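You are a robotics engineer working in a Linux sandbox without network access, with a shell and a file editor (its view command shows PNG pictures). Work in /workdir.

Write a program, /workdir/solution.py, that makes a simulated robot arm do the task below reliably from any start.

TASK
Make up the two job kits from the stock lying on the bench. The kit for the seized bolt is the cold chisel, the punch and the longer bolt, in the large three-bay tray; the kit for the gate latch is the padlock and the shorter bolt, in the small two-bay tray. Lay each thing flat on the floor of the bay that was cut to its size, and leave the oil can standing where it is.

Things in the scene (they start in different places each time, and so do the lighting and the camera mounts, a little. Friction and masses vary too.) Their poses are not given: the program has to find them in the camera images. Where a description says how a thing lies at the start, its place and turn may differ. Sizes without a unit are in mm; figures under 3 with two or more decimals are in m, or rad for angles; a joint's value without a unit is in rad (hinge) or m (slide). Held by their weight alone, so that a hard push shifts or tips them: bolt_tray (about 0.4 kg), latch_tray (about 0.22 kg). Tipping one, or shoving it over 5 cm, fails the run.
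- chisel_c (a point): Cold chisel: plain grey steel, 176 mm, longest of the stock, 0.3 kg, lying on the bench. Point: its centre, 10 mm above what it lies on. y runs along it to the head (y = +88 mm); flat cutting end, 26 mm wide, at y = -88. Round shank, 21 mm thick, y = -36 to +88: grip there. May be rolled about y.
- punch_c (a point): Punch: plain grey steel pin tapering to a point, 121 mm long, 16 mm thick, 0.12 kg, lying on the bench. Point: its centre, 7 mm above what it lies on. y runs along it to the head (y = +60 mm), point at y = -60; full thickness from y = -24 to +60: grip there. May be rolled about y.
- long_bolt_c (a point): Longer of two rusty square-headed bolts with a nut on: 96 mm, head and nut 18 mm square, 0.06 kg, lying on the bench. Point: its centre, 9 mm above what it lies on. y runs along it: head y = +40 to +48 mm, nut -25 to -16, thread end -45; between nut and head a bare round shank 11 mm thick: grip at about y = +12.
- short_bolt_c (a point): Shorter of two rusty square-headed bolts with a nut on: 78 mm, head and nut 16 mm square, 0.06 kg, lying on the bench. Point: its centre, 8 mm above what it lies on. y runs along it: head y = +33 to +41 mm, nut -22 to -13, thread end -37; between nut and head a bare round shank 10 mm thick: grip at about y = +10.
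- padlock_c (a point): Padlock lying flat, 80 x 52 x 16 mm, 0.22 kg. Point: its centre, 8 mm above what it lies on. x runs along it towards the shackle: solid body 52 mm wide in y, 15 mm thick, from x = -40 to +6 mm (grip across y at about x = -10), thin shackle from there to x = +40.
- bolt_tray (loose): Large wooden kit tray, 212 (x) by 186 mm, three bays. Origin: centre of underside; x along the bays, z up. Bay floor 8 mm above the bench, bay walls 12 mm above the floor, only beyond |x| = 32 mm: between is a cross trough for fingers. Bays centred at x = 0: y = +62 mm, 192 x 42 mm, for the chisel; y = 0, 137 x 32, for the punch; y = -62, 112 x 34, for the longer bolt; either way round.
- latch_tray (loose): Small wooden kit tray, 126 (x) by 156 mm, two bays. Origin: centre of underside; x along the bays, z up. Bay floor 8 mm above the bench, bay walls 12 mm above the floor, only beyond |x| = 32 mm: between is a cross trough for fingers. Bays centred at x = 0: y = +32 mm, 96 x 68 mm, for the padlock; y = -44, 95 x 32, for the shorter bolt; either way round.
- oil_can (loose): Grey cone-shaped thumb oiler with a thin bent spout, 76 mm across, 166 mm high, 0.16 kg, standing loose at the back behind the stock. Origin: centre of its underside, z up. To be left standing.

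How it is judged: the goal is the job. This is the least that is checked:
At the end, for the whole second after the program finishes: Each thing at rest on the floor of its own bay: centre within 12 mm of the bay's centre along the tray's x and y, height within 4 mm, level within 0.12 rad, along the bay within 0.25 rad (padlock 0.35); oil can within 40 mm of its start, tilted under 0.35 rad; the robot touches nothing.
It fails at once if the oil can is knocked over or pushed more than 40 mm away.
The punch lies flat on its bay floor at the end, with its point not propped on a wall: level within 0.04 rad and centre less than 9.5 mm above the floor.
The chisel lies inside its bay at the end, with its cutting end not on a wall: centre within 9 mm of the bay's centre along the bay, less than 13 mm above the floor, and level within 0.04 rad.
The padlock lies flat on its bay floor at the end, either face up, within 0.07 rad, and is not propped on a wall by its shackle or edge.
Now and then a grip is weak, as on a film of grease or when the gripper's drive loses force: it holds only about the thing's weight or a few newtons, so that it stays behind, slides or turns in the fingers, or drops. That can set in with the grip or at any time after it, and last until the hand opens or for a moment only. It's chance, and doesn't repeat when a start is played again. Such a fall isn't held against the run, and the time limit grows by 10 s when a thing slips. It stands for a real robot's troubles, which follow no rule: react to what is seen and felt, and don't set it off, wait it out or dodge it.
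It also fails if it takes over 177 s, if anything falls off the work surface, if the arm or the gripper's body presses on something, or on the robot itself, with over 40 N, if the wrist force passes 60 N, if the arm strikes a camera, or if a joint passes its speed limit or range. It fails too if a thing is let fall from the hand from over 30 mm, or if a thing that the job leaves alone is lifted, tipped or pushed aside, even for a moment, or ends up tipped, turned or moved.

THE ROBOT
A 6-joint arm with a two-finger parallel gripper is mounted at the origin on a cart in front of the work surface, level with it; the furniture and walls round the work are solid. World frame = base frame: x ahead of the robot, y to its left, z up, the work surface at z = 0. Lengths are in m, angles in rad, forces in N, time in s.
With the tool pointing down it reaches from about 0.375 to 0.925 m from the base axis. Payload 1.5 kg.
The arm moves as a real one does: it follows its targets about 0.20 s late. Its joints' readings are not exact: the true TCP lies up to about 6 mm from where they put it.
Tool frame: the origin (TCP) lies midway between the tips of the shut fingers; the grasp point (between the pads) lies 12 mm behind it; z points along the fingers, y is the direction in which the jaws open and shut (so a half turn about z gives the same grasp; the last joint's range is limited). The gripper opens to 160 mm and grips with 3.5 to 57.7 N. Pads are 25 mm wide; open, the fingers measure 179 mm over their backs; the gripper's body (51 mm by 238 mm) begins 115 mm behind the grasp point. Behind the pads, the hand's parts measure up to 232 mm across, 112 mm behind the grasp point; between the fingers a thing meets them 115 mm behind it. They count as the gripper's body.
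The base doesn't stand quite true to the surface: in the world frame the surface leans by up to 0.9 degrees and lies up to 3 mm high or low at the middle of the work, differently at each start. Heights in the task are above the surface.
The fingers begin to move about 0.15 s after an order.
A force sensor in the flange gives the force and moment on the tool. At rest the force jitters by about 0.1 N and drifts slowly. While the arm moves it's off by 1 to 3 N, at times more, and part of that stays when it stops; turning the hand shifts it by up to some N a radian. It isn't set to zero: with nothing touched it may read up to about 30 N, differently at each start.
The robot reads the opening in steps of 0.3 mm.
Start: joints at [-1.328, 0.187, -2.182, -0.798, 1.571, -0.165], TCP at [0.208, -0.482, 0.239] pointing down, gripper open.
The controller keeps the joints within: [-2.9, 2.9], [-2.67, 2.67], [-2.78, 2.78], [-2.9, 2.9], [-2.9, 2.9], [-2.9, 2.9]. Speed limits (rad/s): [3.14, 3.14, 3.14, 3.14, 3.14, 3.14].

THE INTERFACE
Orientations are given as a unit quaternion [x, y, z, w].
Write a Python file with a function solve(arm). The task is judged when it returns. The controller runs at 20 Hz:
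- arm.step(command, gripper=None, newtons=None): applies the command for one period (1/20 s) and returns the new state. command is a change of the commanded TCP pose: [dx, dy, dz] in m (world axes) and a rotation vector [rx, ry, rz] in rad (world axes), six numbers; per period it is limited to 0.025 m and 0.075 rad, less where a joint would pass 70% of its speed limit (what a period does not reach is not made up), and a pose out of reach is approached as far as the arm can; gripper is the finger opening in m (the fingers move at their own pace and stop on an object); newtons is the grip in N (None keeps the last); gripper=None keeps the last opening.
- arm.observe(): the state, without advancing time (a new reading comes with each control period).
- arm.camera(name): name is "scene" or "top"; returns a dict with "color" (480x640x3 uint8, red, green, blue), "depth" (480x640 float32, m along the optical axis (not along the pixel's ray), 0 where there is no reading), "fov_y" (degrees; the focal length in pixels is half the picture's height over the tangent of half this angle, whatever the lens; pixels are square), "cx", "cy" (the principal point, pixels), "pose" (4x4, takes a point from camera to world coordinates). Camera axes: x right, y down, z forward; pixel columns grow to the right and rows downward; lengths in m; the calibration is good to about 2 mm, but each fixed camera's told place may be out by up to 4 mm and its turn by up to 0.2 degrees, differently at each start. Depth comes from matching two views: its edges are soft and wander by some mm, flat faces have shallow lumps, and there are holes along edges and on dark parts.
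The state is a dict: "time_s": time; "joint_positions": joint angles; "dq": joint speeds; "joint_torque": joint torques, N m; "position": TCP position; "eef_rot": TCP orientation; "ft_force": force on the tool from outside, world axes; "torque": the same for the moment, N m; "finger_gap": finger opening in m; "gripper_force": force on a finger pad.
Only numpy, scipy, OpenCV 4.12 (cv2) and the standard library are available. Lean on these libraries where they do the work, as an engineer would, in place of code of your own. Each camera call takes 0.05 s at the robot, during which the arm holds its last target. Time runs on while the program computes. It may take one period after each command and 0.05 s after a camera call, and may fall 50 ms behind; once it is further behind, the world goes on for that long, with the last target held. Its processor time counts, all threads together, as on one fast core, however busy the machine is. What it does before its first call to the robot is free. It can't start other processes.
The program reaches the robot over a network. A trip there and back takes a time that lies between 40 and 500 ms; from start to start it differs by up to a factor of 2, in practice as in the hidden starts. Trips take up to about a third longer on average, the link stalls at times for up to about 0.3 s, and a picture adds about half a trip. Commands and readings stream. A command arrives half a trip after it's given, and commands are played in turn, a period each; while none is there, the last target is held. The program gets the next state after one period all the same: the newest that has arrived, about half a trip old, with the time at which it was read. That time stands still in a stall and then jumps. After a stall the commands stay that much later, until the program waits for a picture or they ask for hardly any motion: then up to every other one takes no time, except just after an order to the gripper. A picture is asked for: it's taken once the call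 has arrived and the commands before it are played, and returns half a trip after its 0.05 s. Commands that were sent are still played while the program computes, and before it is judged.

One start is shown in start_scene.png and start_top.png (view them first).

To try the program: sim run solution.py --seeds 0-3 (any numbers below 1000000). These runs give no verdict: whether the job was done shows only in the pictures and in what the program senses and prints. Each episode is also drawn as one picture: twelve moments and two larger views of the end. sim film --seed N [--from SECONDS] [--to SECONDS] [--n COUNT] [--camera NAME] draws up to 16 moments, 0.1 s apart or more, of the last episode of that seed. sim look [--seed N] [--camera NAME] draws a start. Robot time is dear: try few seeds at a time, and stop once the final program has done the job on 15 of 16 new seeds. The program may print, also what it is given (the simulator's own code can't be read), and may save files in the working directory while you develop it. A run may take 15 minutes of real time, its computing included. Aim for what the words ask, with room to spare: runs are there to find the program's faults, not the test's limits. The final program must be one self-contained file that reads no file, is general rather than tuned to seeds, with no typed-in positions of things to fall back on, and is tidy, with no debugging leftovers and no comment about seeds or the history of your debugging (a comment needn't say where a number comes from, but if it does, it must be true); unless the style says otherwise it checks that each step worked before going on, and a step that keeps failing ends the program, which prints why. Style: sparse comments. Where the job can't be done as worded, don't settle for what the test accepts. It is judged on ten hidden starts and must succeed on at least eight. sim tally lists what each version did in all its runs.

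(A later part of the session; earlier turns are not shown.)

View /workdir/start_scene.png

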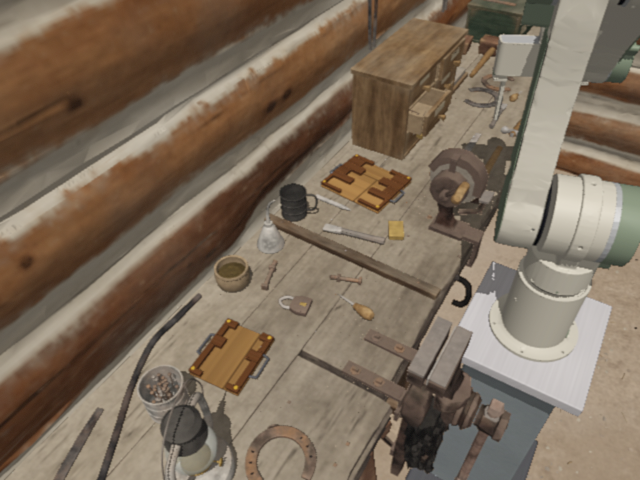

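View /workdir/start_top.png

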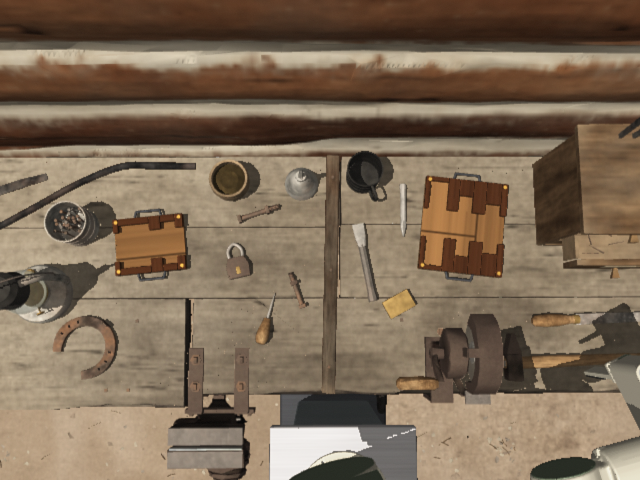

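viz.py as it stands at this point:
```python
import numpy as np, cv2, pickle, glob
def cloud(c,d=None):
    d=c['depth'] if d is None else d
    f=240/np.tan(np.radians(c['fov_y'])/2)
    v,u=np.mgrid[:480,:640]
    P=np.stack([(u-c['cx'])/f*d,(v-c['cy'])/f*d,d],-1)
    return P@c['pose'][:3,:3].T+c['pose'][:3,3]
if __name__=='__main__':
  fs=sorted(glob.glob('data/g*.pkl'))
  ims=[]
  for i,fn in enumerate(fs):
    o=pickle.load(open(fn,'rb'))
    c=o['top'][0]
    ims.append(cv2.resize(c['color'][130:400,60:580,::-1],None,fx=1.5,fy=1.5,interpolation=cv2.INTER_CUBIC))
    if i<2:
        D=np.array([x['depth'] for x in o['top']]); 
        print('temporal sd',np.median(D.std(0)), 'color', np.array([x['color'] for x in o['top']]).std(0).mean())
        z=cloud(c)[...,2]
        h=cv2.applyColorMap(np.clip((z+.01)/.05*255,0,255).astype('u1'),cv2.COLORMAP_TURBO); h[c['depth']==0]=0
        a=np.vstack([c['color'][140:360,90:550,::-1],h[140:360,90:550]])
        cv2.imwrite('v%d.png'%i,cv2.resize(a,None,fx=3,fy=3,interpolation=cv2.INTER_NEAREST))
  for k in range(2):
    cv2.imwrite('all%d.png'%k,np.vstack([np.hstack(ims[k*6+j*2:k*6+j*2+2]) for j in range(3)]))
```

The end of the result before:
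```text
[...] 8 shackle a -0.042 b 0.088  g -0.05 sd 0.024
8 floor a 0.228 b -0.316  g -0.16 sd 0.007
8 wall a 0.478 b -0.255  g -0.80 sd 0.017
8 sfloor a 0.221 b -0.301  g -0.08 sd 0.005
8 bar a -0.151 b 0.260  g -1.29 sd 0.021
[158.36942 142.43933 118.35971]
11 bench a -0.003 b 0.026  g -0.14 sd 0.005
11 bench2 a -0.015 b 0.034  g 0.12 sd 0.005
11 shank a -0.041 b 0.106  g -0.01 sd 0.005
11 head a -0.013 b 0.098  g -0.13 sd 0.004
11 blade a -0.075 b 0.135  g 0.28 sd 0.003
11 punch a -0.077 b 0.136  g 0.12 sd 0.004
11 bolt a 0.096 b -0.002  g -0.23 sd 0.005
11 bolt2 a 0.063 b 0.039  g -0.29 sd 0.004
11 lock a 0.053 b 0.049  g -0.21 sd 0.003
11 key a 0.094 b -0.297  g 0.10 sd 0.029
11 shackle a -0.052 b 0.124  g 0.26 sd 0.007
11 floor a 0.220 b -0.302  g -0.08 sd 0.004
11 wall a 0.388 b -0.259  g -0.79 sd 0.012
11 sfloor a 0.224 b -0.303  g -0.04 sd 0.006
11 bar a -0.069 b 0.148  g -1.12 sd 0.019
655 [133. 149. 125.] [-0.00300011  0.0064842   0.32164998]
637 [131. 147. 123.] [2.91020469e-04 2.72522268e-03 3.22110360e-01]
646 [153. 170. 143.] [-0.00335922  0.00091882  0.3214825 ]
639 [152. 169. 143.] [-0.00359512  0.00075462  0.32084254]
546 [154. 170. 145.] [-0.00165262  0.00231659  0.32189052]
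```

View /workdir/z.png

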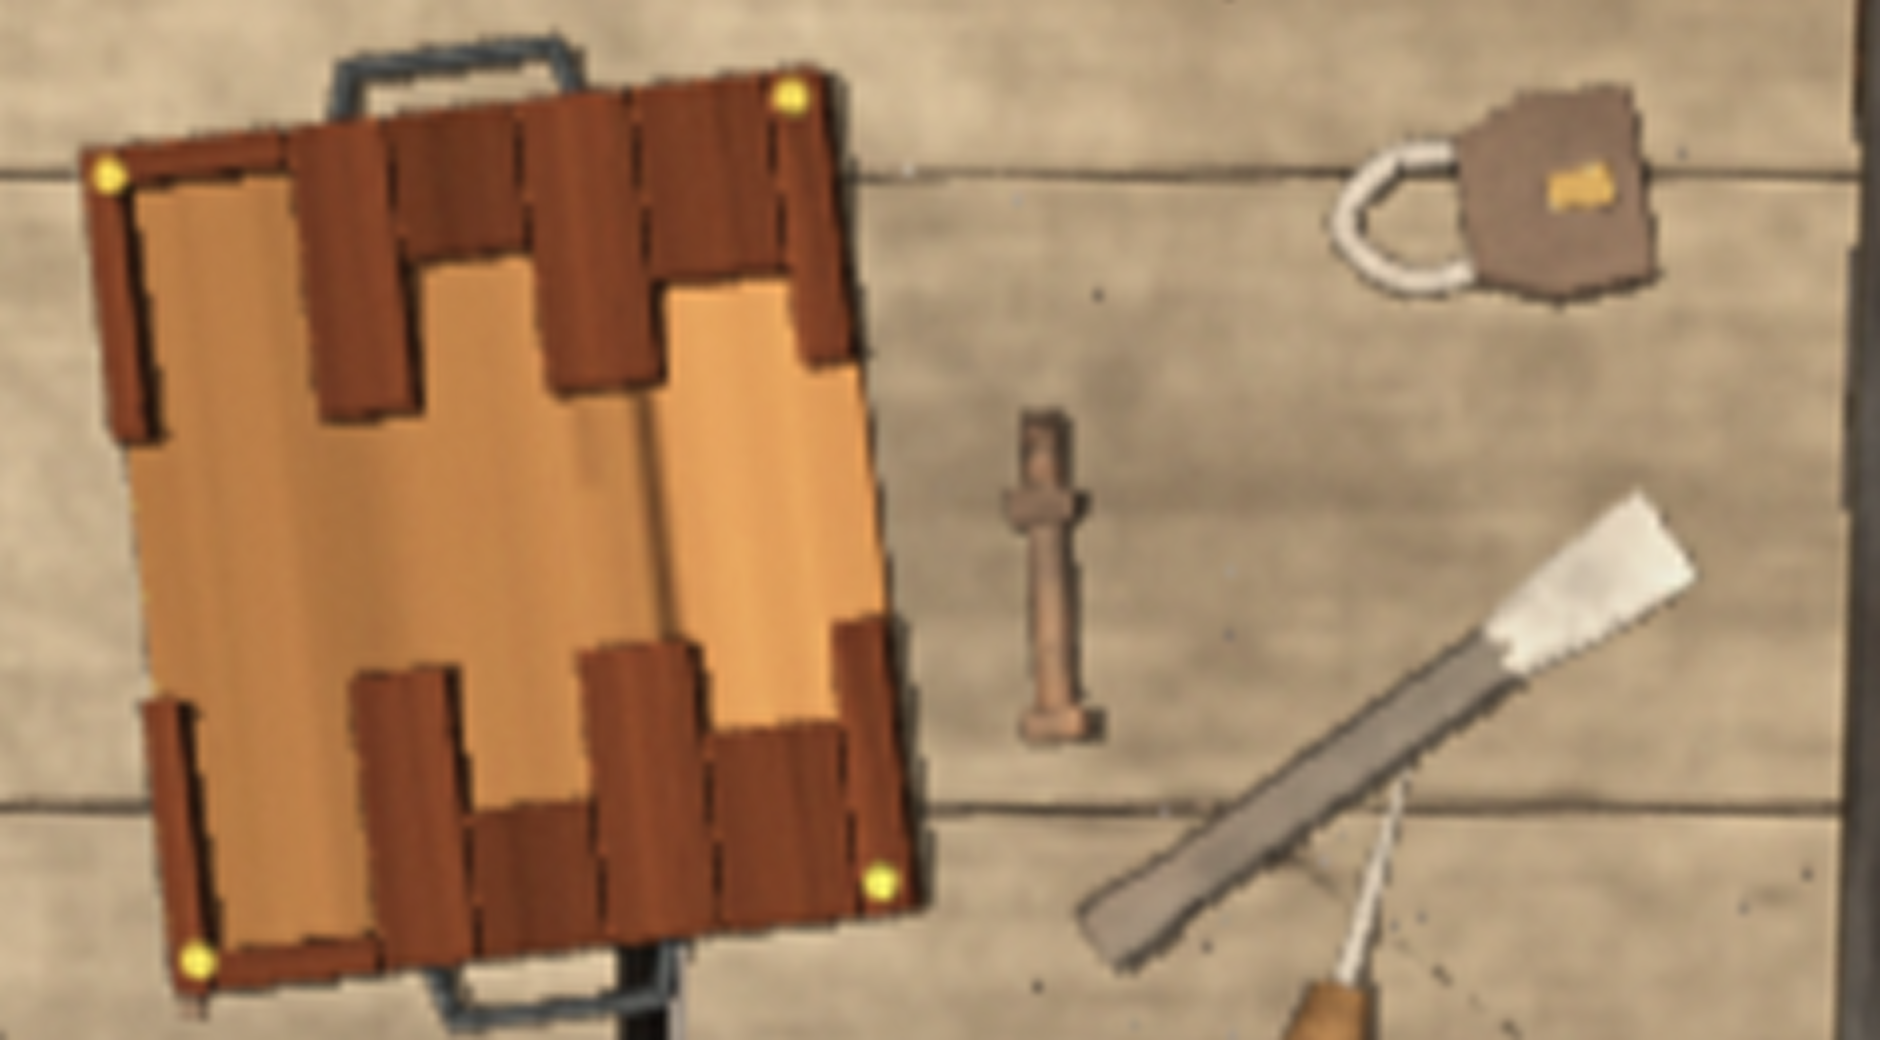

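```bash
cd /workdir; cat > p1.py <<'E'
"""Make up the two job kits: find stock and trays from above, then lay each thing in its bay.

Poses are kept in a bench frame (z = 0 on the surface, as the top camera sees it).
A hand pose is (x, y, z, yaw, roll, pitch): roll is about the held thing, pitch about the jaw axis.
"""
from dataclasses import dataclass
from itertools import product

import cv2
import numpy as np
from scipy import ndimage
from scipy.optimize import minimize
from scipy.spatial.transform import Rotation

MM = 1e-3
DT = 0.05


class Failed(Exception):
    """A step that did not work; the message says why."""


# ---------------------------------------------------------------- shapes (mm, x along the length)

def bar(x0, x1, w0, w1=None, y=0.0):
    w1 = w0 if w1 is None else w1
    return np.array([[x0, y - w0 / 2], [x1, y - w1 / 2], [x1, y + w1 / 2], [x0, y + w0 / 2]])


def arch(x0, x1, half_width, thickness):
    t = np.linspace(-np.pi / 2, np.pi / 2, 15)
    curves = [np.c_[x0 + (x1 - x0 - d) * np.cos(t), (half_width - d) * np.sin(t)] for d in (0, thickness)]
    return np.vstack([curves[0], curves[1][::-1]])


class Shape:
    """Plan view of an object as one mask per material, with the kernels that find it."""

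    def __init__(self, height, **materials):
        self.height = height * MM
        points = np.vstack([p for polygons in materials.values() for p in polygons])
        self.half = np.ceil(np.abs(points).max(0)).astype(int) + 12
        self.masks = {m: self._draw(polygons) for m, polygons in materials.items()}
        self.mask = np.max(list(self.masks.values()), axis=0)
        self.corners = points * MM
        self.kernels = {m: self._kernel(mask) * (1.0 if i == 0 else 0.25)
                        for i, (m, mask) in enumerate(self.masks.items())}
        self.turns = np.radians(np.arange(0, 180, 7.5))
        self.coarse = [self._coarse(turn) for turn in self.turns]

    def _draw(self, polygons):
        size = 2 * self.half + 1
        big = np.zeros(size[::-1] * 4, np.uint8)
        for polygon in polygons:
            cv2.fillPoly(big, [np.rint((polygon + self.half) * 4 + 1.5).astype(np.int32)], 1)
        return cv2.resize(big.astype(np.float32), tuple(size), interpolation=cv2.INTER_AREA)

    @staticmethod
    def _kernel(mask):
        ring = cv2.dilate(mask, disc(7)) - mask
        return cv2.GaussianBlur(mask / mask.sum() - ring / ring.sum(), (0, 0), 1.0)

    def _coarse(self, turn):
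        kernel = next(iter(self.kernels.values()))
        side = 8 * int(np.ceil(np.hypot(*self.half) / 4)) + 4
        to_image = self.placement(np.full(2, (side - 1) / 2), turn)
        turned = cv2.warpAffine((kernel + kernel[::-1, ::-1]) / 2, to_image, (side, side))
        return cv2.resize(turned, None, fx=0.25, fy=0.25, interpolation=cv2.INTER_AREA) * 16

    def placement(self, pixel, turn):
        return np.c_[rot2(turn), pixel - rot2(turn) @ self.half]


def disc(radius):
    return cv2.getStructuringElement(cv2.MORPH_ELLIPSE, (2 * radius + 1, 2 * radius + 1))


def rot2(angle):
    c, s = np.cos(angle), np.sin(angle)
    return np.array([[c, -s], [s, c]])


def ramp(value, low, high):
    return np.clip((value - low) / (high - low), 0, 1).astype(np.float32)


def tray_shape(length, width, bays):
    """Bays are (y, length, width); the walls are what the bays and the cross trough leave."""
    strips, edge = [], -width / 2
    for y, bay_length, bay_width in sorted(bays):
        strips += [(32, edge, y - bay_width / 2), (bay_length / 2, y - bay_width / 2, y + bay_width / 2)]
        edge = y + bay_width / 2
    strips.append((32, edge, width / 2))
    walls = [bar(side * x, side * length / 2, y1 - y0, y=(y0 + y1) / 2)
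             for x, y0, y1 in strips for side in (-1, 1)]
    return Shape(11, wood=[bar(-length / 2, length / 2, width)], wall=walls)


@dataclass
class Thing:
    shape: Shape
    tray: str
    bay: tuple      # y, length, width
    width: float    # between the pads
    grips: tuple    # places along its length, best first


THINGS = {
    "chisel": Thing(Shape(10, steel=[bar(-88, -38, 26, 19), bar(-38, 88, 20)], bright=[bar(-88, -38, 26, 19)]),
                    "bolt tray", (62, 192, 42), 21, (8, 0, 15, -8, -15)),
    "padlock": Thing(Shape(8, rust=[bar(-40, -12, 48, 52), bar(-12, 6, 52, 36)], steel=[arch(6, 40, 19, 6)]),
                     "latch tray", (32, 96, 68), 52, (-12, -15, -8)),
    "punch": Thing(Shape(7, steel=[bar(-60, -30, 3, 15), bar(-30, 60, 15)]),
                   "bolt tray", (0, 137, 32), 16, (7, 0, 14, -8)),
    "long bolt": Thing(Shape(9, rust=[bar(-46, 48, 11), bar(-25, -16, 18), bar(40, 48, 18)]),
                       "bolt tray", (-62, 112, 34), 11, (9, 4, 15)),
    "short bolt": Thing(Shape(8, rust=[bar(-37, 41, 10), bar(-22, -13, 16), bar(33, 41, 16)]),
                        "latch tray", (-44, 95, 32), 10, (10, 6, 14)),
}
TRAYS = {name: tray_shape(*size, [t.bay for t in THINGS.values() if t.tray == name])
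         for name, size in (("bolt tray", (212, 186)), ("latch tray", (126, 156)))}
FLOOR, WALL_TOP = 8 * MM, 20 * MM


# ---------------------------------------------------------------- vision

MAP_ORIGIN = np.array([0.28, -0.50])
MAP_SIZE = (488, 1080)      # one pixel to the mm; columns along x, rows along y
MAP_HEIGHT = 10 * MM
MIN_MATCH = 0.45


def to_pixel(xy):
    return (np.asarray(xy)[..., :2] - MAP_ORIGIN) / MM


class Camera:
    """The top camera, with the bench frame fitted to its depth."""

    def __init__(self, picture, depth):
        self.focal = depth.shape[0] / 2 / np.tan(np.radians(picture["fov_y"]) / 2)
        self.centre = np.array([picture["cx"], picture["cy"]])
        self.pose = np.array(picture["pose"], float)
        self.bench = self._fit_bench(picture["color"], depth)
        self.pose = np.linalg.inv(self.bench) @ self.pose
        self.map_pixels = self.plan_pixels(MAP_ORIGIN, MAP_SIZE, MAP_HEIGHT)

    def cloud(self, depth):
        v, u = np.indices(depth.shape)
        rays = np.dstack([(u - self.centre[0]) / self.focal, (v - self.centre[1]) / self.focal, np.ones(u.shape)])
        return (rays * depth[..., None]) @ self.pose[:3, :3].T + self.pose[:3, 3]

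    def plan_pixels(self, origin, size, height):
        """Homography from a 1 mm plan view at the given height to the picture."""
        intrinsic = np.array([[self.focal, 0, self.centre[0]], [0, self.focal, self.centre[1]], [0, 0, 1]])
        plan = np.array([[MM, 0, origin[0]], [0, MM, origin[1]], [0, 0, height], [0, 0, 1]])
        return intrinsic @ np.linalg.inv(self.pose)[:3] @ plan

    def plan_view(self, image, homography=None, size=MAP_SIZE):
        homography = self.map_pixels if homography is None else homography
        return cv2.warpPerspective(image.astype(np.float32), homography, size,
                                   flags=cv2.INTER_LINEAR | cv2.WARP_INVERSE_MAP)

    def at_height(self, xy, seen_at, height):
        """Slide a point along its line of sight from one height to another."""
        eye = self.pose[:3, 3]
        return eye[:2] + (xy - eye[:2]) * (eye[2] - height) / (eye[2] - seen_at)

    def _fit_bench(self, colour, depth):
        points = self.cloud(depth)
        pixel = to_pixel(points)
        near = (depth > 0) & (np.abs(points[..., 2]) < 0.025) & ((pixel > 0) & (pixel < MAP_SIZE)).all(-1)
        tint = chroma(colour)[near][:, :2]
        points = points[near][np.linalg.norm(tint - np.median(tint, axis=0), axis=1) < 0.04]
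        design, keep = np.c_[points[:, :2], np.ones(len(points))], slice(None)
        for limit in (0.012, 0.008, 0.006, 0.006):
            plane = np.linalg.lstsq(design[keep], points[keep, 2], rcond=None)[0]
            keep = np.abs(design @ plane - points[:, 2]) < limit
        frame = np.eye(4)
        frame[:3, :3] = Rotation.from_rotvec([plane[1], -plane[0], 0]).as_matrix()
        frame[2, 3] = plane[2]
        return frame


def chroma(colour):
    """Log red/green and blue/green, which shadows hardly change, and log green."""
    log = np.log(np.maximum(colour, 0).astype(np.float32) + 4)
    return np.dstack([log[..., 0] - log[..., 1], log[..., 2] - log[..., 1], log[..., 1]])


def against_bench(tint):
    """Take away the bench's own colour, which drifts from place to place."""
    small = tint[::4, ::4]
    base = np.median(small.reshape(-1, 3), axis=0)
    for tolerance in (0.05, 0.03):
        bench = (np.linalg.norm((small - base)[..., :2], axis=-1) < tolerance).astype(np.float32)
        weight = cv2.GaussianBlur(bench, (0, 0), 10)[..., None] + 1e-3
        base = base + cv2.GaussianBlur((small - base) * bench[..., None], (0, 0), 10) / weight
    return tint - cv2.resize(base, MAP_SIZE)


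def stamp(shape, pose, mask=None):
    """A shape's mask drawn on the map at (x, y, turn)."""
    mask = shape.mask if mask is None else mask
    return cv2.warpAffine(mask, shape.placement(to_pixel(pose), pose[2]), MAP_SIZE)


def find(shape, maps):
    """Best (x, y, turn) of a shape on the material maps, and how well it matches there."""
    main = cv2.resize(maps[next(iter(shape.kernels))], None, fx=0.25, fy=0.25, interpolation=cv2.INTER_AREA)
    scores = np.array([cv2.filter2D(main, -1, k, borderType=cv2.BORDER_CONSTANT) for k in shape.coarse])
    best, turn = scores.max(0), shape.turns[scores.argmax(0)]
    reach = shape.corners.max() / MM

    def misfit(p):
        window = shape.placement(p[:2], p[2] / reach)
        return -sum(np.vdot(k, cv2.warpAffine(maps[m], window, k.shape[::-1],
                                              flags=cv2.INTER_LINEAR | cv2.WARP_INVERSE_MAP))
                    for m, k in shape.kernels.items())

    fits, top = [], best.max()
    for _ in range(3):
        _, score, _, (col, row) = cv2.minMaxLoc(best)
        if fits and score < 0.7 * top:
            break
        cv2.circle(best, (col, row), 10, -1, -1)
        for quarter in range(0, 4, 1 if np.ptp(shape.half) < 15 else 2):
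            start = np.array([4 * col + 1.5, 4 * row + 1.5, (turn[row, col] + quarter * np.pi / 2) * reach])
            fits.append(minimize(misfit, start, method="Nelder-Mead", options=dict(
                initial_simplex=start + np.vstack([np.zeros(3), 4 * np.eye(3)]), xatol=0.15, fatol=1e-3)))
    fit = min(fits, key=lambda f: f.fun)
    return np.r_[MAP_ORIGIN + fit.x[:2] * MM, fit.x[2] / reach], -fit.fun


class View:
    """Where the trays and the stock lie in one picture, and what is in the fingers' way."""

    def __init__(self, camera, picture):
        red, blue, light = cv2.split(against_bench(chroma(camera.plan_view(picture["color"]))))
        depth = cv2.medianBlur(picture["depth"], 5)
        height = camera.plan_view(np.where(depth > 0, camera.cloud(depth)[..., 2], 0))
        low = ramp(height, 0.06, 0.045)
        cold, purple = blue - red, blue + red
        wood = ramp(cold, -0.15, -0.40) * low
        self.trays, self.things, self.match = {}, {}, {}

        maps = dict(wood=wood.copy(), wall=wood * ramp(purple, 0.0, 0.08))
        on_tray, walls = np.zeros_like(wood), np.zeros_like(wood)
        for name, shape in TRAYS.items():
            pose, self.match[name] = find(shape, maps)
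            if self.match[name] < MIN_MATCH:
                raise Failed(f"the {name} is not to be seen")
            self.trays[name] = pose
            outline = stamp(shape, pose)
            maps["wood"] *= 1 - outline
            on_tray += outline
            walls += stamp(shape, pose, shape.masks["wall"])
        self.ground = FLOOR * on_tray + (WALL_TOP - FLOOR) * walls

        steel = ramp(cold, 0.03, 0.085) * ramp(light, -1.4, -1.0) * low
        rust = ramp(np.minimum(red, purple), 0.015, 0.05) * ramp(cold, -0.30, -0.20) * low
        inside, grey = cv2.erode(on_tray, disc(4)), cv2.dilate(steel, disc(3))
        steel += inside * ((1 - wood) * grey * low - steel)
        rust += inside * ((1 - wood) * (1 - grey) * low - rust)
        maps = dict(steel=steel, rust=rust, bright=steel * ramp(light, -0.05, 0.2))
        self.outlines = {}
        for name, thing in THINGS.items():
            pose, self.match[name] = find(thing.shape, maps)
            if self.match[name] < MIN_MATCH:
                continue
            self.outlines[name] = cv2.dilate(stamp(thing.shape, pose), disc(4))
            for material in maps.values():
                material *= 1 - self.outlines[name]
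            pose[:2] = camera.at_height(pose[:2], MAP_HEIGHT, self.ground_at(pose) + thing.shape.height)
            self.things[name] = pose

        odd = (np.hypot(red, blue) > 0.06) | (cv2.GaussianBlur(height, (0, 0), 3) > 0.015)
        odd = cv2.morphologyEx(odd.astype(np.uint8), cv2.MORPH_OPEN, np.ones((4, 4), np.uint8)) > 0
        self.clutter = (odd & (cv2.dilate(on_tray, disc(5)) < 0.5)) | (walls > 0.5)
        self.maps = maps

    def ground_at(self, xy):
        return float(sample(self.ground, xy))


def sample(image, xy):
    pixel = np.clip(np.rint(to_pixel(xy)).astype(int), 0, np.array(MAP_SIZE) - 1)
    return image[pixel[..., 1], pixel[..., 0]]
E
cat > t1.py <<'E'
import pickle,glob,time,sys
from p1 import *
cv2.setNumThreads(1)
def draw(cam,pic,v):
    im=cam.plan_view(pic['color'])[...,::-1].astype('u1').copy()
    im=cv2.resize(im,None,fx=2,fy=2,interpolation=cv2.INTER_CUBIC)
    for n,p in list(v.trays.items())+list(v.things.items()):
        s=TRAYS[n] if n in TRAYS else THINGS[n].shape
        m=cv2.resize(stamp(s,p,s.masks.get('wall')),None,fx=2,fy=2)
        cs,_=cv2.findContours((m>.5).astype('u1'),cv2.RETR_LIST,cv2.CHAIN_APPROX_NONE); cv2.drawContours(im,cs,-1,(0,255,0),1)
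        a=to_pixel(p)*2; cv2.line(im,tuple(a.astype(int)),tuple((a+40*rot2(p[2])[:,0]).astype(int)),(0,0,255),1)
    return np.ascontiguousarray(im.transpose(1,0,2)[::-1,::-1])
if __name__=='__main__':
  ims=[]
  for fn in sorted(glob.glob('data/g*.pkl')):
    o=pickle.load(open(fn,'rb')); t=time.time()
    cam=Camera(o['top'][0],np.median([x['depth'] for x in o['top'][:3]],0)); t1=time.time()
    v=View(cam,o['top'][0]); print('%.2f %.2f'%(t1-t,time.time()-t1),np.round(cam.bench[2],4),{k:round(float(x),2) for k,x in v.match.items()})
    ims.append(cv2.resize(draw(cam,o['top'][0],v)[:850,80:-120],None,fx=.5,fy=.5,interpolation=cv2.INTER_AREA))
  for k in range(len(ims)//6):
    cv2.imwrite('all%d.png'%k,np.vstack([np.hstack(ims[k*6+j*2:k*6+j*2+2]) for j in range(3)]))
E
OMP_NUM_THREADS=1 python3 t1.py
```

View /workdir/all1.png

```text
0.67 5.57 [ 0.0127  0.0021  0.9999 -0.0093] {'bolt tray': 1.08, 'latch tray': 1.09, 'chisel': 0.95, 'padlock': 0.99, 'punch': 0.84, 'long bolt': 0.81, 'short bolt': 0.8}
0.19 4.67 [-0.0164  0.0025  0.9999  0.0036] {'bolt tray': 1.06, 'latch tray': 1.08, 'chisel': 0.96, 'padlock': 0.69, 'punch': 0.82, 'long bolt': 0.83, 'short bolt': 0.81}
0.08 4.70 [-7.0e-04  9.2e-03  1.0e+00  8.0e-04] {'bolt tray': 1.07, 'latch tray': 1.06, 'chisel': 0.94, 'padlock': 0.97, 'punch': 0.85, 'long bolt': 0.82, 'short bolt': 0.81}
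0.14 5.05 [ 0.0045  0.0111  0.9999 -0.0045] {'bolt tray': 1.05, 'latch tray': 1.05, 'chisel': 0.88, 'padlock': 0.97, 'punch': 0.83, 'long bolt': 0.82, 'short bolt': 0.81}
0.13 4.94 [-0.0014  0.0133  0.9999 -0.0044] {'bolt tray': 1.05, 'latch tray': 1.08, 'chisel': 0.92, 'padlock': 0.98, 'punch': 0.82, 'long bolt': 0.81, 'short bolt': 0.81}
0.11 4.03 [-0.0109 -0.0024  0.9999  0.0029] {'bolt tray': 1.07, 'latch tray': 1.07, 'chisel': 0.93, 'padlock': 0.99, 'punch': 0.83, 'long bolt': 0.81, 'short bolt': 0.8}
0.13 4.00 [-0.0107  0.0018  0.9999  0.0062] {'bolt tray': 1.06, 'latch tray': 1.06, 'chisel': 0.93, 'padlock': 0.98, 'punch': 0.85, 'long bolt': 0.81, 'short bolt': 0.78}
0.14 4.40 [ 0.0092  0.0132  0.9999 -0.0075] {'bolt tray': 1.03, 'latch tray': 1.07, 'chisel': 0.99, 'padlock': 0.97, 'punch': 0.84, 'long bolt': 0.81, 'short bolt': 0.8}
0.14 4.01 [-9.3e-03  3.0e-04  1.0e+00  4.8e-03] {'bolt tray': 1.09, 'latch tray': 1.08, 'chisel': 0.91, 'padlock': 0.99, 'punch': 0.85, 'long bolt': 0.82, 'short bolt': 0.81}
0.14 4.86 [-0.0122  0.0099  0.9999  0.0048] {'bolt tray': 1.09, 'latch tray': 1.08, 'chisel': 0.92, 'padlock': 0.98, 'punch': 0.84, 'long bolt': 0.81, 'short bolt': 0.79}
0.09 4.00 [-0.0098 -0.0056  0.9999  0.0056] {'bolt tray': 1.08, 'latch tray': 1.08, 'chisel': 0.93, 'padlock': 0.98, 'punch': 0.85, 'long bolt': 0.82, 'short bolt': 0.81}
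0.13 4.12 [ 2.7e-03 -5.4e-03  1.0e+00  9.0e-04] {'bolt tray': 1.11, 'latch tray': 1.08, 'chisel': 0.94, 'padlock': 0.99, 'punch': 0.84, 'long bolt': 0.82, 'short bolt': 0.81}
```

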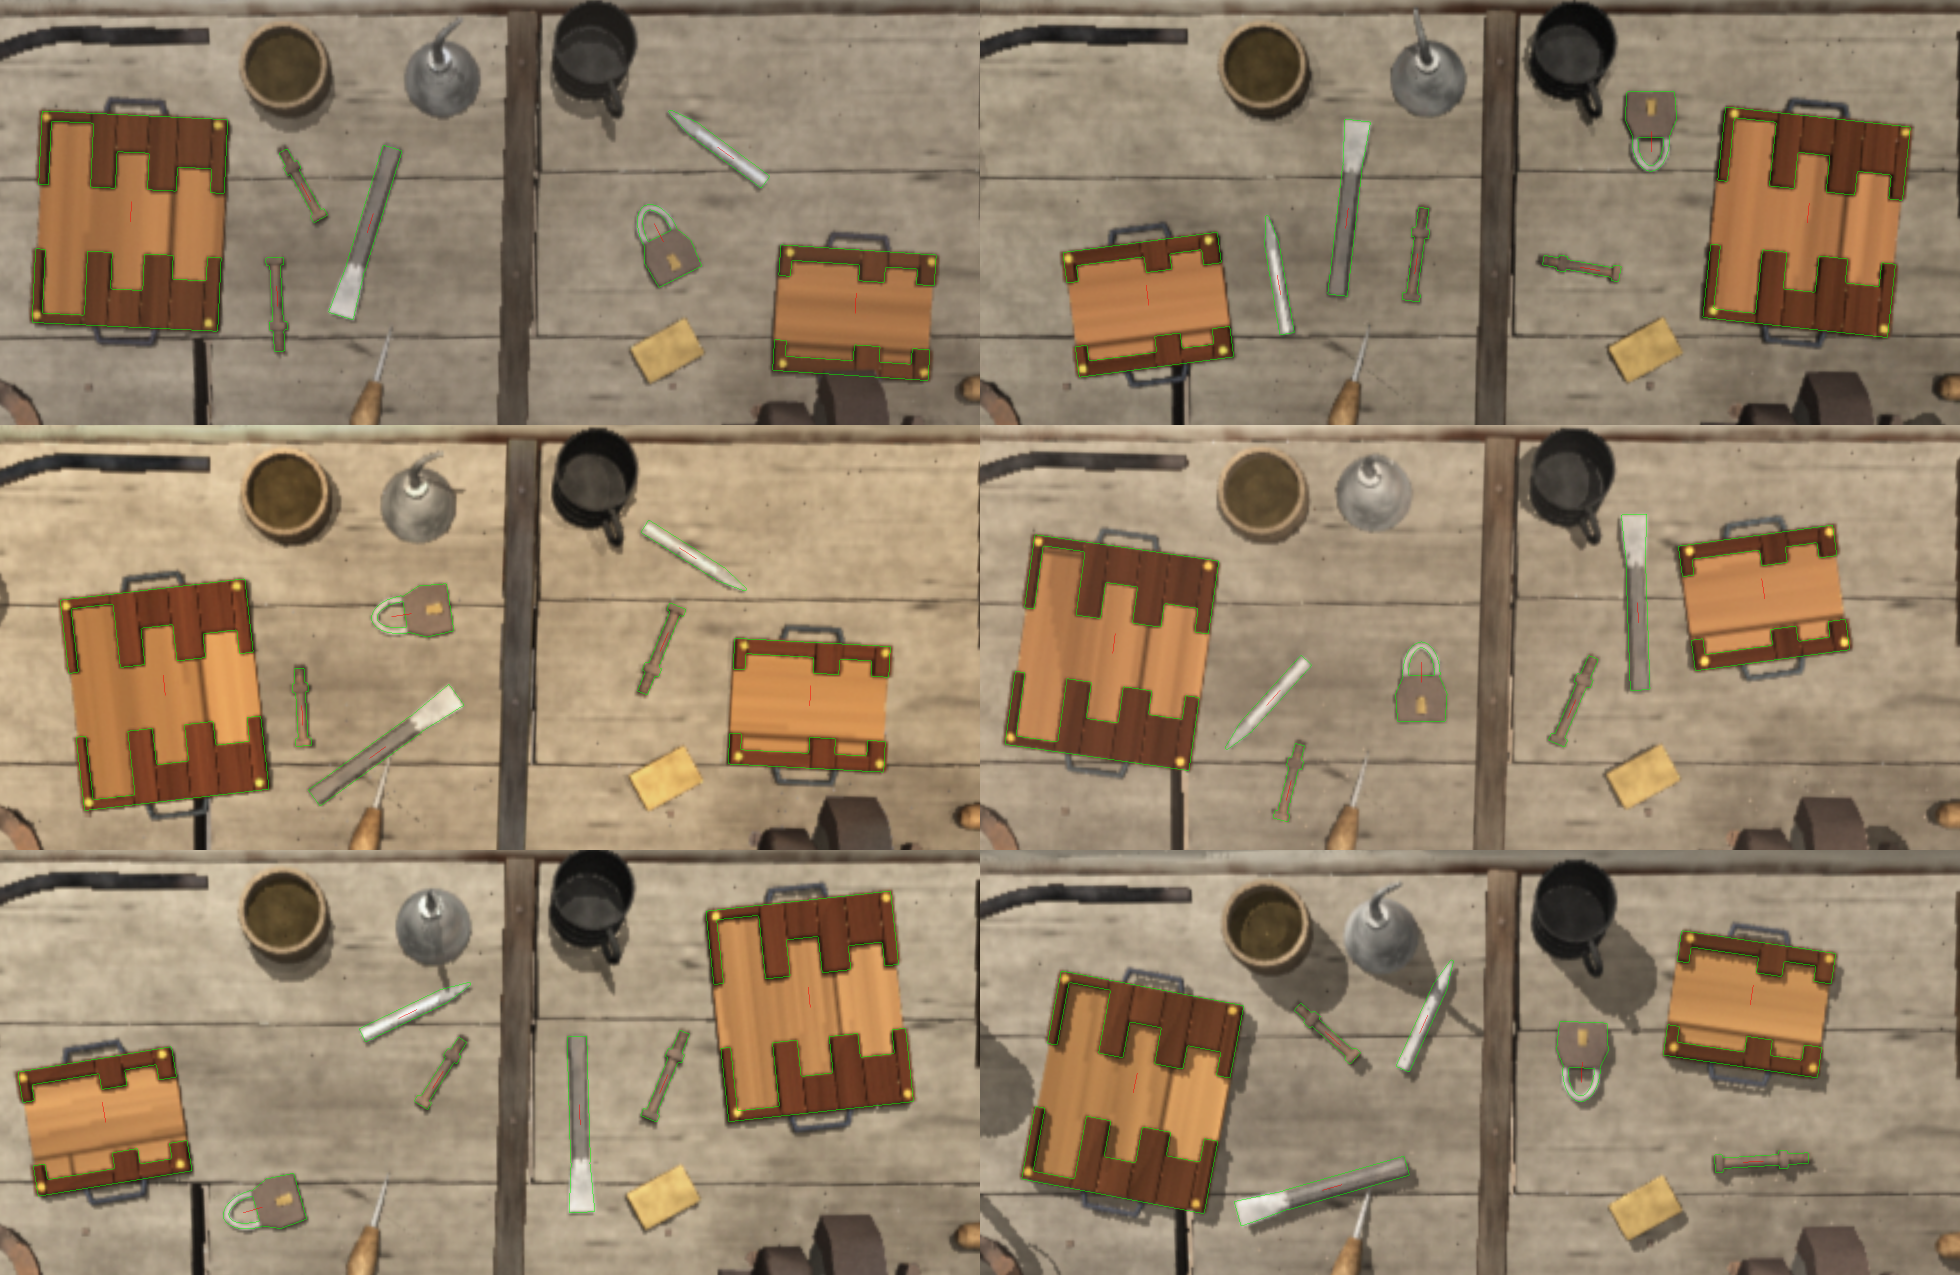

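```bash
cd /workdir; cat > pr.py <<'E'
import cProfile,pstats
from t1 import *
o=pickle.load(open(sorted(glob.glob('data/g*.pkl'))[1],'rb'))
cam=Camera(o['top'][0],np.median([x['depth'] for x in o['top'][:3]],0))
cProfile.run("v=View(cam,o['top'][0])",'/tmp/p'); pstats.Stats('/tmp/p').sort_stats('tottime').print_stats(10)
print(v.things)
E
OMP_NUM_THREADS=1 python3 pr.py
```

```text
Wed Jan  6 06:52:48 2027    /tmp/p

         186007 function calls in 6.714 seconds

   Ordered by: internal time
   List reduced from 153 to 10 due to restriction <10>

   ncalls  tottime  percall  cumtime  percall filename:lineno(function)
      168    3.130    0.019    3.130    0.019 {filter2D}
     5610    2.024    0.000    2.024    0.000 {warpAffine}
        7    0.165    0.024    0.165    0.024 {method 'argmax' of 'numpy.ndarray' objects}
     8711    0.147    0.000    2.127    0.000 /workdir/p1.py:217(<genexpr>)
    21901    0.118    0.000    0.118    0.000 {built-in method numpy.array}
        1    0.114    0.114    6.714    6.714 /workdir/p1.py:238(__init__)
        8    0.088    0.011    0.097    0.012 /workdir/p1.py:83(ramp)
        1    0.071    0.071    0.087    0.087 /workdir/p1.py:148(cloud)


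{'chisel': array([0.52115922, 0.21839161, 1.39380321]), 'padlock': array([0.40820343, 0.3229435 , 1.6250517 ]), 'punch': array([ 0.5019697 , -0.09457696,  2.1625634 ]), 'long bolt': array([ 0.56674326, -0.08405701,  1.94987142]), 'short bolt': array([0.56748489, 0.16719   , 1.44789754])}
```

```bash
cd /workdir; python3 - <<'E'
s=open('p1.py').read()
a=s.index("        self.kernels = {m:"); b=s.index("    def _draw")
s=s[:a]+'''        kernels = {m: self._kernel(mask) * (0.25 if i else 1.0) for i, (m, mask) in enumerate(self.masks.items())}
        self.kernels = {m: 4 * k[::2, ::2].copy() for m, k in kernels.items()}
        self.spectra = {m: np.array([self._spectrum(k, turn) for turn in TURNS]) for m, k in kernels.items()}

'''+s[b:]
a=s.index("    def _coarse"); b=s.index("    def placement")
s=s[:a]+'''    def _spectrum(self, kernel, turn):
        side = 8 * int(np.ceil(np.hypot(*self.half) / 4)) + 4
        small = shrink(cv2.warpAffine(kernel, self.placement(np.full(2, (side - 1) / 2), turn), (side, side))) * 16
        padded = np.pad(small, [(0, n - len(small)) for n in FFT_SIZE])
        return np.conj(fft.rfft2(np.roll(padded, -(len(small) // 2), axis=(0, 1))))

'''+s[b:]
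s=s.replace('''def rot2(''','''def shrink(image):
    return cv2.resize(image, None, fx=0.25, fy=0.25, interpolation=cv2.INTER_AREA)


def rot2(''')
s=s.replace("from scipy import ndimage","from scipy import fft, ndimage")
s=s.replace("def bar(","TURNS = np.radians(np.arange(0, 360, 7.5))\nFFT_SIZE = (300, 144)\n\n\ndef bar(")
a=s.index('    main = cv2.resize(maps'); b=s.index("    fit = min(fits")
s=s[:a]+'''    spectrum = sum(fft.rfft2(shrink(maps[m]), FFT_SIZE) * s for m, s in shape.spectra.items())
    scores = fft.irfft2(spectrum, FFT_SIZE)[:, :MAP_SIZE[1] // 4, :MAP_SIZE[0] // 4]
    reach = shape.corners.max() / MM

    def misfit(p):
        window = shape.placement(p[:2], p[2] / reach) * [2, 2, 1]
        return -sum(np.vdot(k, cv2.warpAffine(maps[m], window, k.shape[::-1],
                                              flags=cv2.INTER_LINEAR | cv2.WARP_INVERSE_MAP))
                    for m, k in shape.kernels.items())

    fits, top = [], scores.max()
    for _ in range(4):
        k, row, col = np.unravel_index(scores.argmax(), scores.shape)
        if fits and scores[k, row, col] < 0.8 * top:
            break
        scores[np.arange(k - 4, k + 5) % len(TURNS), max(row - 6, 0):row + 7, max(col - 6, 0):col + 7] = -1
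        start = np.array([4 * col + 1.5, 4 * row + 1.5, TURNS[k] * reach])
        fits.append(minimize(misfit, start, method="Nelder-Mead", options=dict(
            initial_simplex=start + np.vstack([np.zeros(3), 3 * np.eye(3)]), xatol=0.2, fatol=2e-3)))
'''+s[b:]
s=s.replace("return np.c_[rot2(turn), pixel - rot2(turn) @ self.half]","return np.column_stack([rot2(turn), pixel - rot2(turn) @ self.half])")
open('p1.py','w').write(s)
E
OMP_NUM_THREADS=1 python3 pr.py; OMP_NUM_THREADS=1 python3 t1.py
```

View /workdir/all0.png

```text
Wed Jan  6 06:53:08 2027    /tmp/p

         35320 function calls in 1.231 seconds

   Ordered by: internal time
   List reduced from 176 to 10 due to restriction <10>

   ncalls  tottime  percall  cumtime  percall filename:lineno(function)
        7    0.444    0.063    0.444    0.063 {built-in method scipy.fft._pocketfft.pypocketfft.c2r}
     1071    0.142    0.000    0.142    0.000 {warpAffine}
      743    0.088    0.000    0.268    0.000 {built-in method builtins.sum}
       22    0.060    0.003    0.060    0.003 {method 'argmax' of 'numpy.ndarray' objects}
        1    0.053    0.053    1.231    1.231 /workdir/p1.py:242(__init__)
       18    0.052    0.003    0.070    0.004 /workdir/p1.py:216(<genexpr>)
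        7    0.039    0.006    0.039    0.006 {dilate}
        8    0.030    0.004    0.035    0.004 /workdir/p1.py:89(ramp)
        1    0.028    0.028    0.039    0.039 /workdir/p1.py:154(cloud)
        2    0.026    0.013    0.026    0.013 {warpPerspective}


{'chisel': array([0.52140397, 0.21879924, 1.39300927]), 'padlock': array([0.39173293, 0.30306719, 3.28607479]), 'punch': array([ 0.50175005, -0.09438002,  2.16093422]), 'long bolt': array([ 0.56675347, -0.08417607,  1.94876084]), 'short bolt': array([0.56734992, 0.16704116, 1.4450713 ])}
0.11 0.62 [ 0.0127  0.0021  0.9999 -0.0093] {'bolt tray': 1.08, 'latch tray': 1.08, 'chisel': 0.95, 'padlock': 0.99, 'punch': 0.85, 'long bolt': 0.81, 'short bolt': 0.81}
0.16 0.99 [-0.0164  0.0025  0.9999  0.0036] {'bolt tray': 1.06, 'latch tray': 1.08, 'chisel': 0.96, 'padlock': 0.98, 'punch': 0.84, 'long bolt': 0.83, 'short bolt': 0.82}
0.13 0.72 [-7.0e-04  9.2e-03  1.0e+00  8.0e-04] {'bolt tray': 1.07, 'latch tray': 1.06, 'chisel': 0.94, 'padlock': 0.97, 'punch': 0.85, 'long bolt': 0.82, 'short bolt': 0.81}
0.11 0.57 [ 0.0045  0.0111  0.9999 -0.0045] {'bolt tray': 1.05, 'latch tray': 1.05, 'chisel': 0.87, 'padlock': 0.97, 'punch': 0.84, 'long bolt': 0.82, 'short bolt': 0.82}
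0.15 0.78 [-0.0014  0.0133  0.9999 -0.0044] {'bolt tray': 1.06, 'latch tray': 1.07, 'chisel': 0.92, 'padlock': 0.97, 'punch': 0.83, 'long bolt': 0.81, 'short bolt': 0.82}
0.13 0.74 [-0.0109 -0.0024  0.9999  0.0029] {'bolt tray': 1.07, 'latch tray': 1.07, 'chisel': 0.93, 'padlock': 0.99, 'punch': 0.84, 'long bolt': 0.81, 'short bolt': 0.81}
0.11 0.57 [-0.0107  0.0018  0.9999  0.0062] {'bolt tray': 1.06, 'latch tray': 1.05, 'chisel': 0.93, 'padlock': 0.98, 'punch': 0.85, 'long bolt': 0.81, 'short bolt': 0.79}
0.07 0.42 [ 0.0092  0.0132  0.9999 -0.0075] {'bolt tray': 1.03, 'latch tray': 1.07, 'chisel': 0.99, 'padlock': 0.97, 'punch': 0.85, 'long bolt': 0.82, 'short bolt': 0.81}
0.07 0.42 [-9.3e-03  3.0e-04  1.0e+00  4.8e-03] {'bolt tray': 1.09, 'latch tray': 1.08, 'chisel': 0.9, 'padlock': 0.99, 'punch': 0.86, 'long bolt': 0.82, 'short bolt': 0.82}
0.10 0.45 [-0.0122  0.0099  0.9999  0.0048] {'bolt tray': 1.09, 'latch tray': 1.08, 'chisel': 0.92, 'padlock': 0.98, 'punch': 0.85, 'long bolt': 0.81, 'short bolt': 0.8}
0.07 0.59 [-0.0098 -0.0056  0.9999  0.0056] {'bolt tray': 1.08, 'latch tray': 1.07, 'chisel': 0.94, 'padlock': 0.97, 'punch': 0.85, 'long bolt': 0.81, 'short bolt': 0.82}
0.09 0.60 [ 2.7e-03 -5.4e-03  1.0e+00  9.0e-04] {'bolt tray': 1.11, 'latch tray': 1.08, 'chisel': 0.94, 'padlock': 0.99, 'punch': 0.85, 'long bolt': 0.82, 'short bolt': 0.82}
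```

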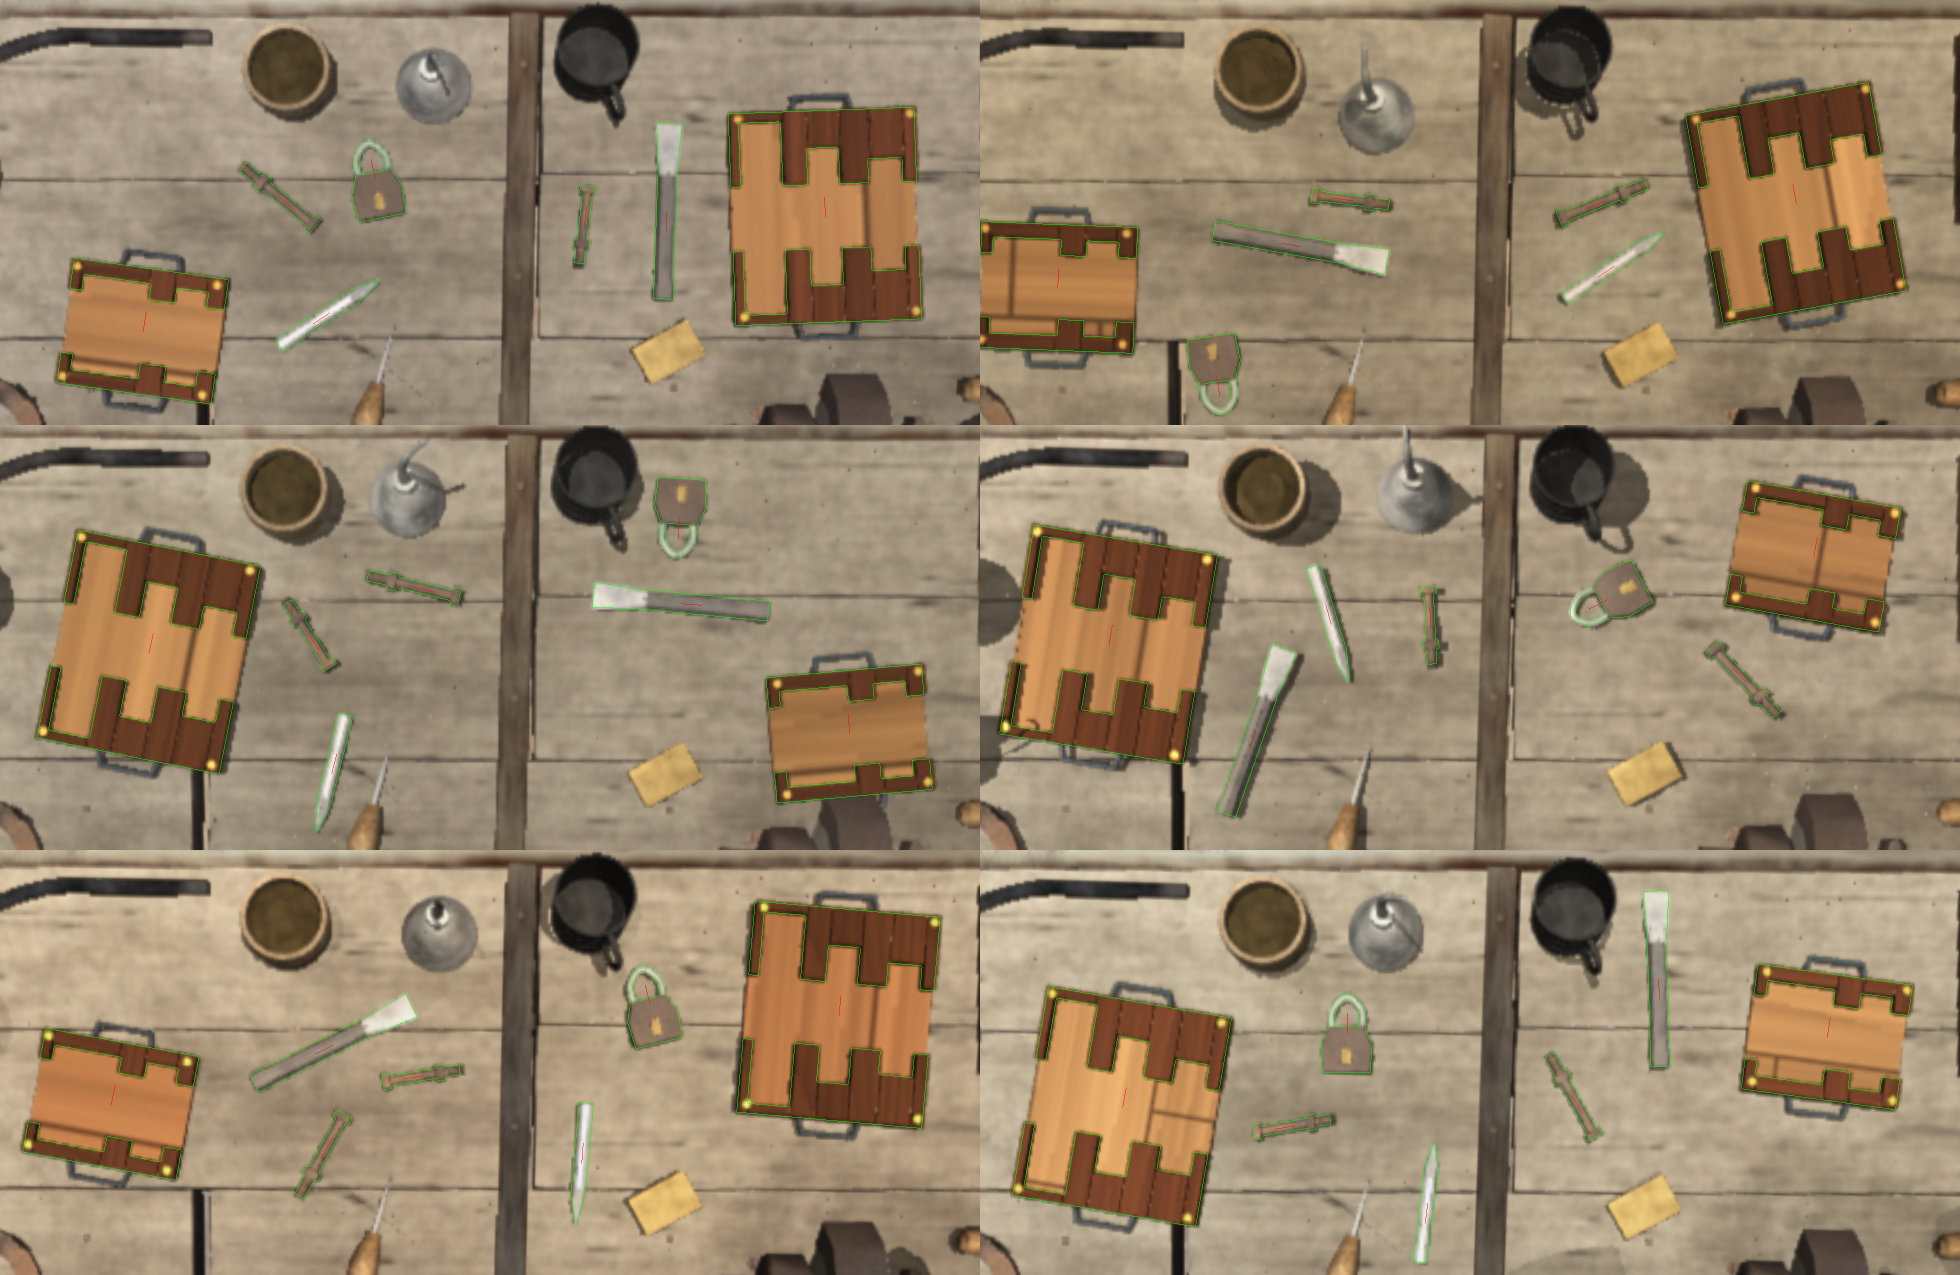

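```bash
cd /workdir; cat > v5.py <<'E'
from viz import *
log,pics=pickle.load(open('data/ex1.pkl','rb'))
ims=[]
for i in (0,2,4):
    s,c,c2=pics[i]; q=s['joint_positions'][0]; Rz=np.array([[np.cos(q),-np.sin(q),0],[np.sin(q),np.cos(q),0],[0,0,1]])
    im=np.zeros((1000,600,3),'u1')
    for cc,col in((c,(0,255,0)),(c2,(0,160,255))):
        P=(cloud(cc)[cc['depth']>0]-s['position'])@Rz
        P=P[(P[:,2]>.09)&(P[:,0]>-.4)&(P[:,0]<.13)&(np.abs(P[:,1])<.22)&(P[:,2]<.55)]
        im[(550-P[:,2]*1000).astype(int),(P[:,0]*1000+420).astype(int)]=col
        Q=P[P[:,2]<.36]
        im[(750-Q[:,1]*1000).astype(int),(Q[:,0]*1000+420).astype(int)]=col
    im=cv2.dilate(im,np.ones((2,2)))
    cv2.circle(im,(420-206,550-275),50,(255,255,255));cv2.line(im,(214,275),(420,275),(255,255,255))
    for z in (124,200): cv2.line(im,(380,550-z),(560,550-z),(255,255,255))
    for y in (-100,-50,0,50): cv2.line(im,(0,750-y),(600,750-y),(120,120,120))
    ims.append(im)
cv2.imwrite('a.png',np.hstack(ims))
E
python3 v5.py
```

View /workdir/a.png

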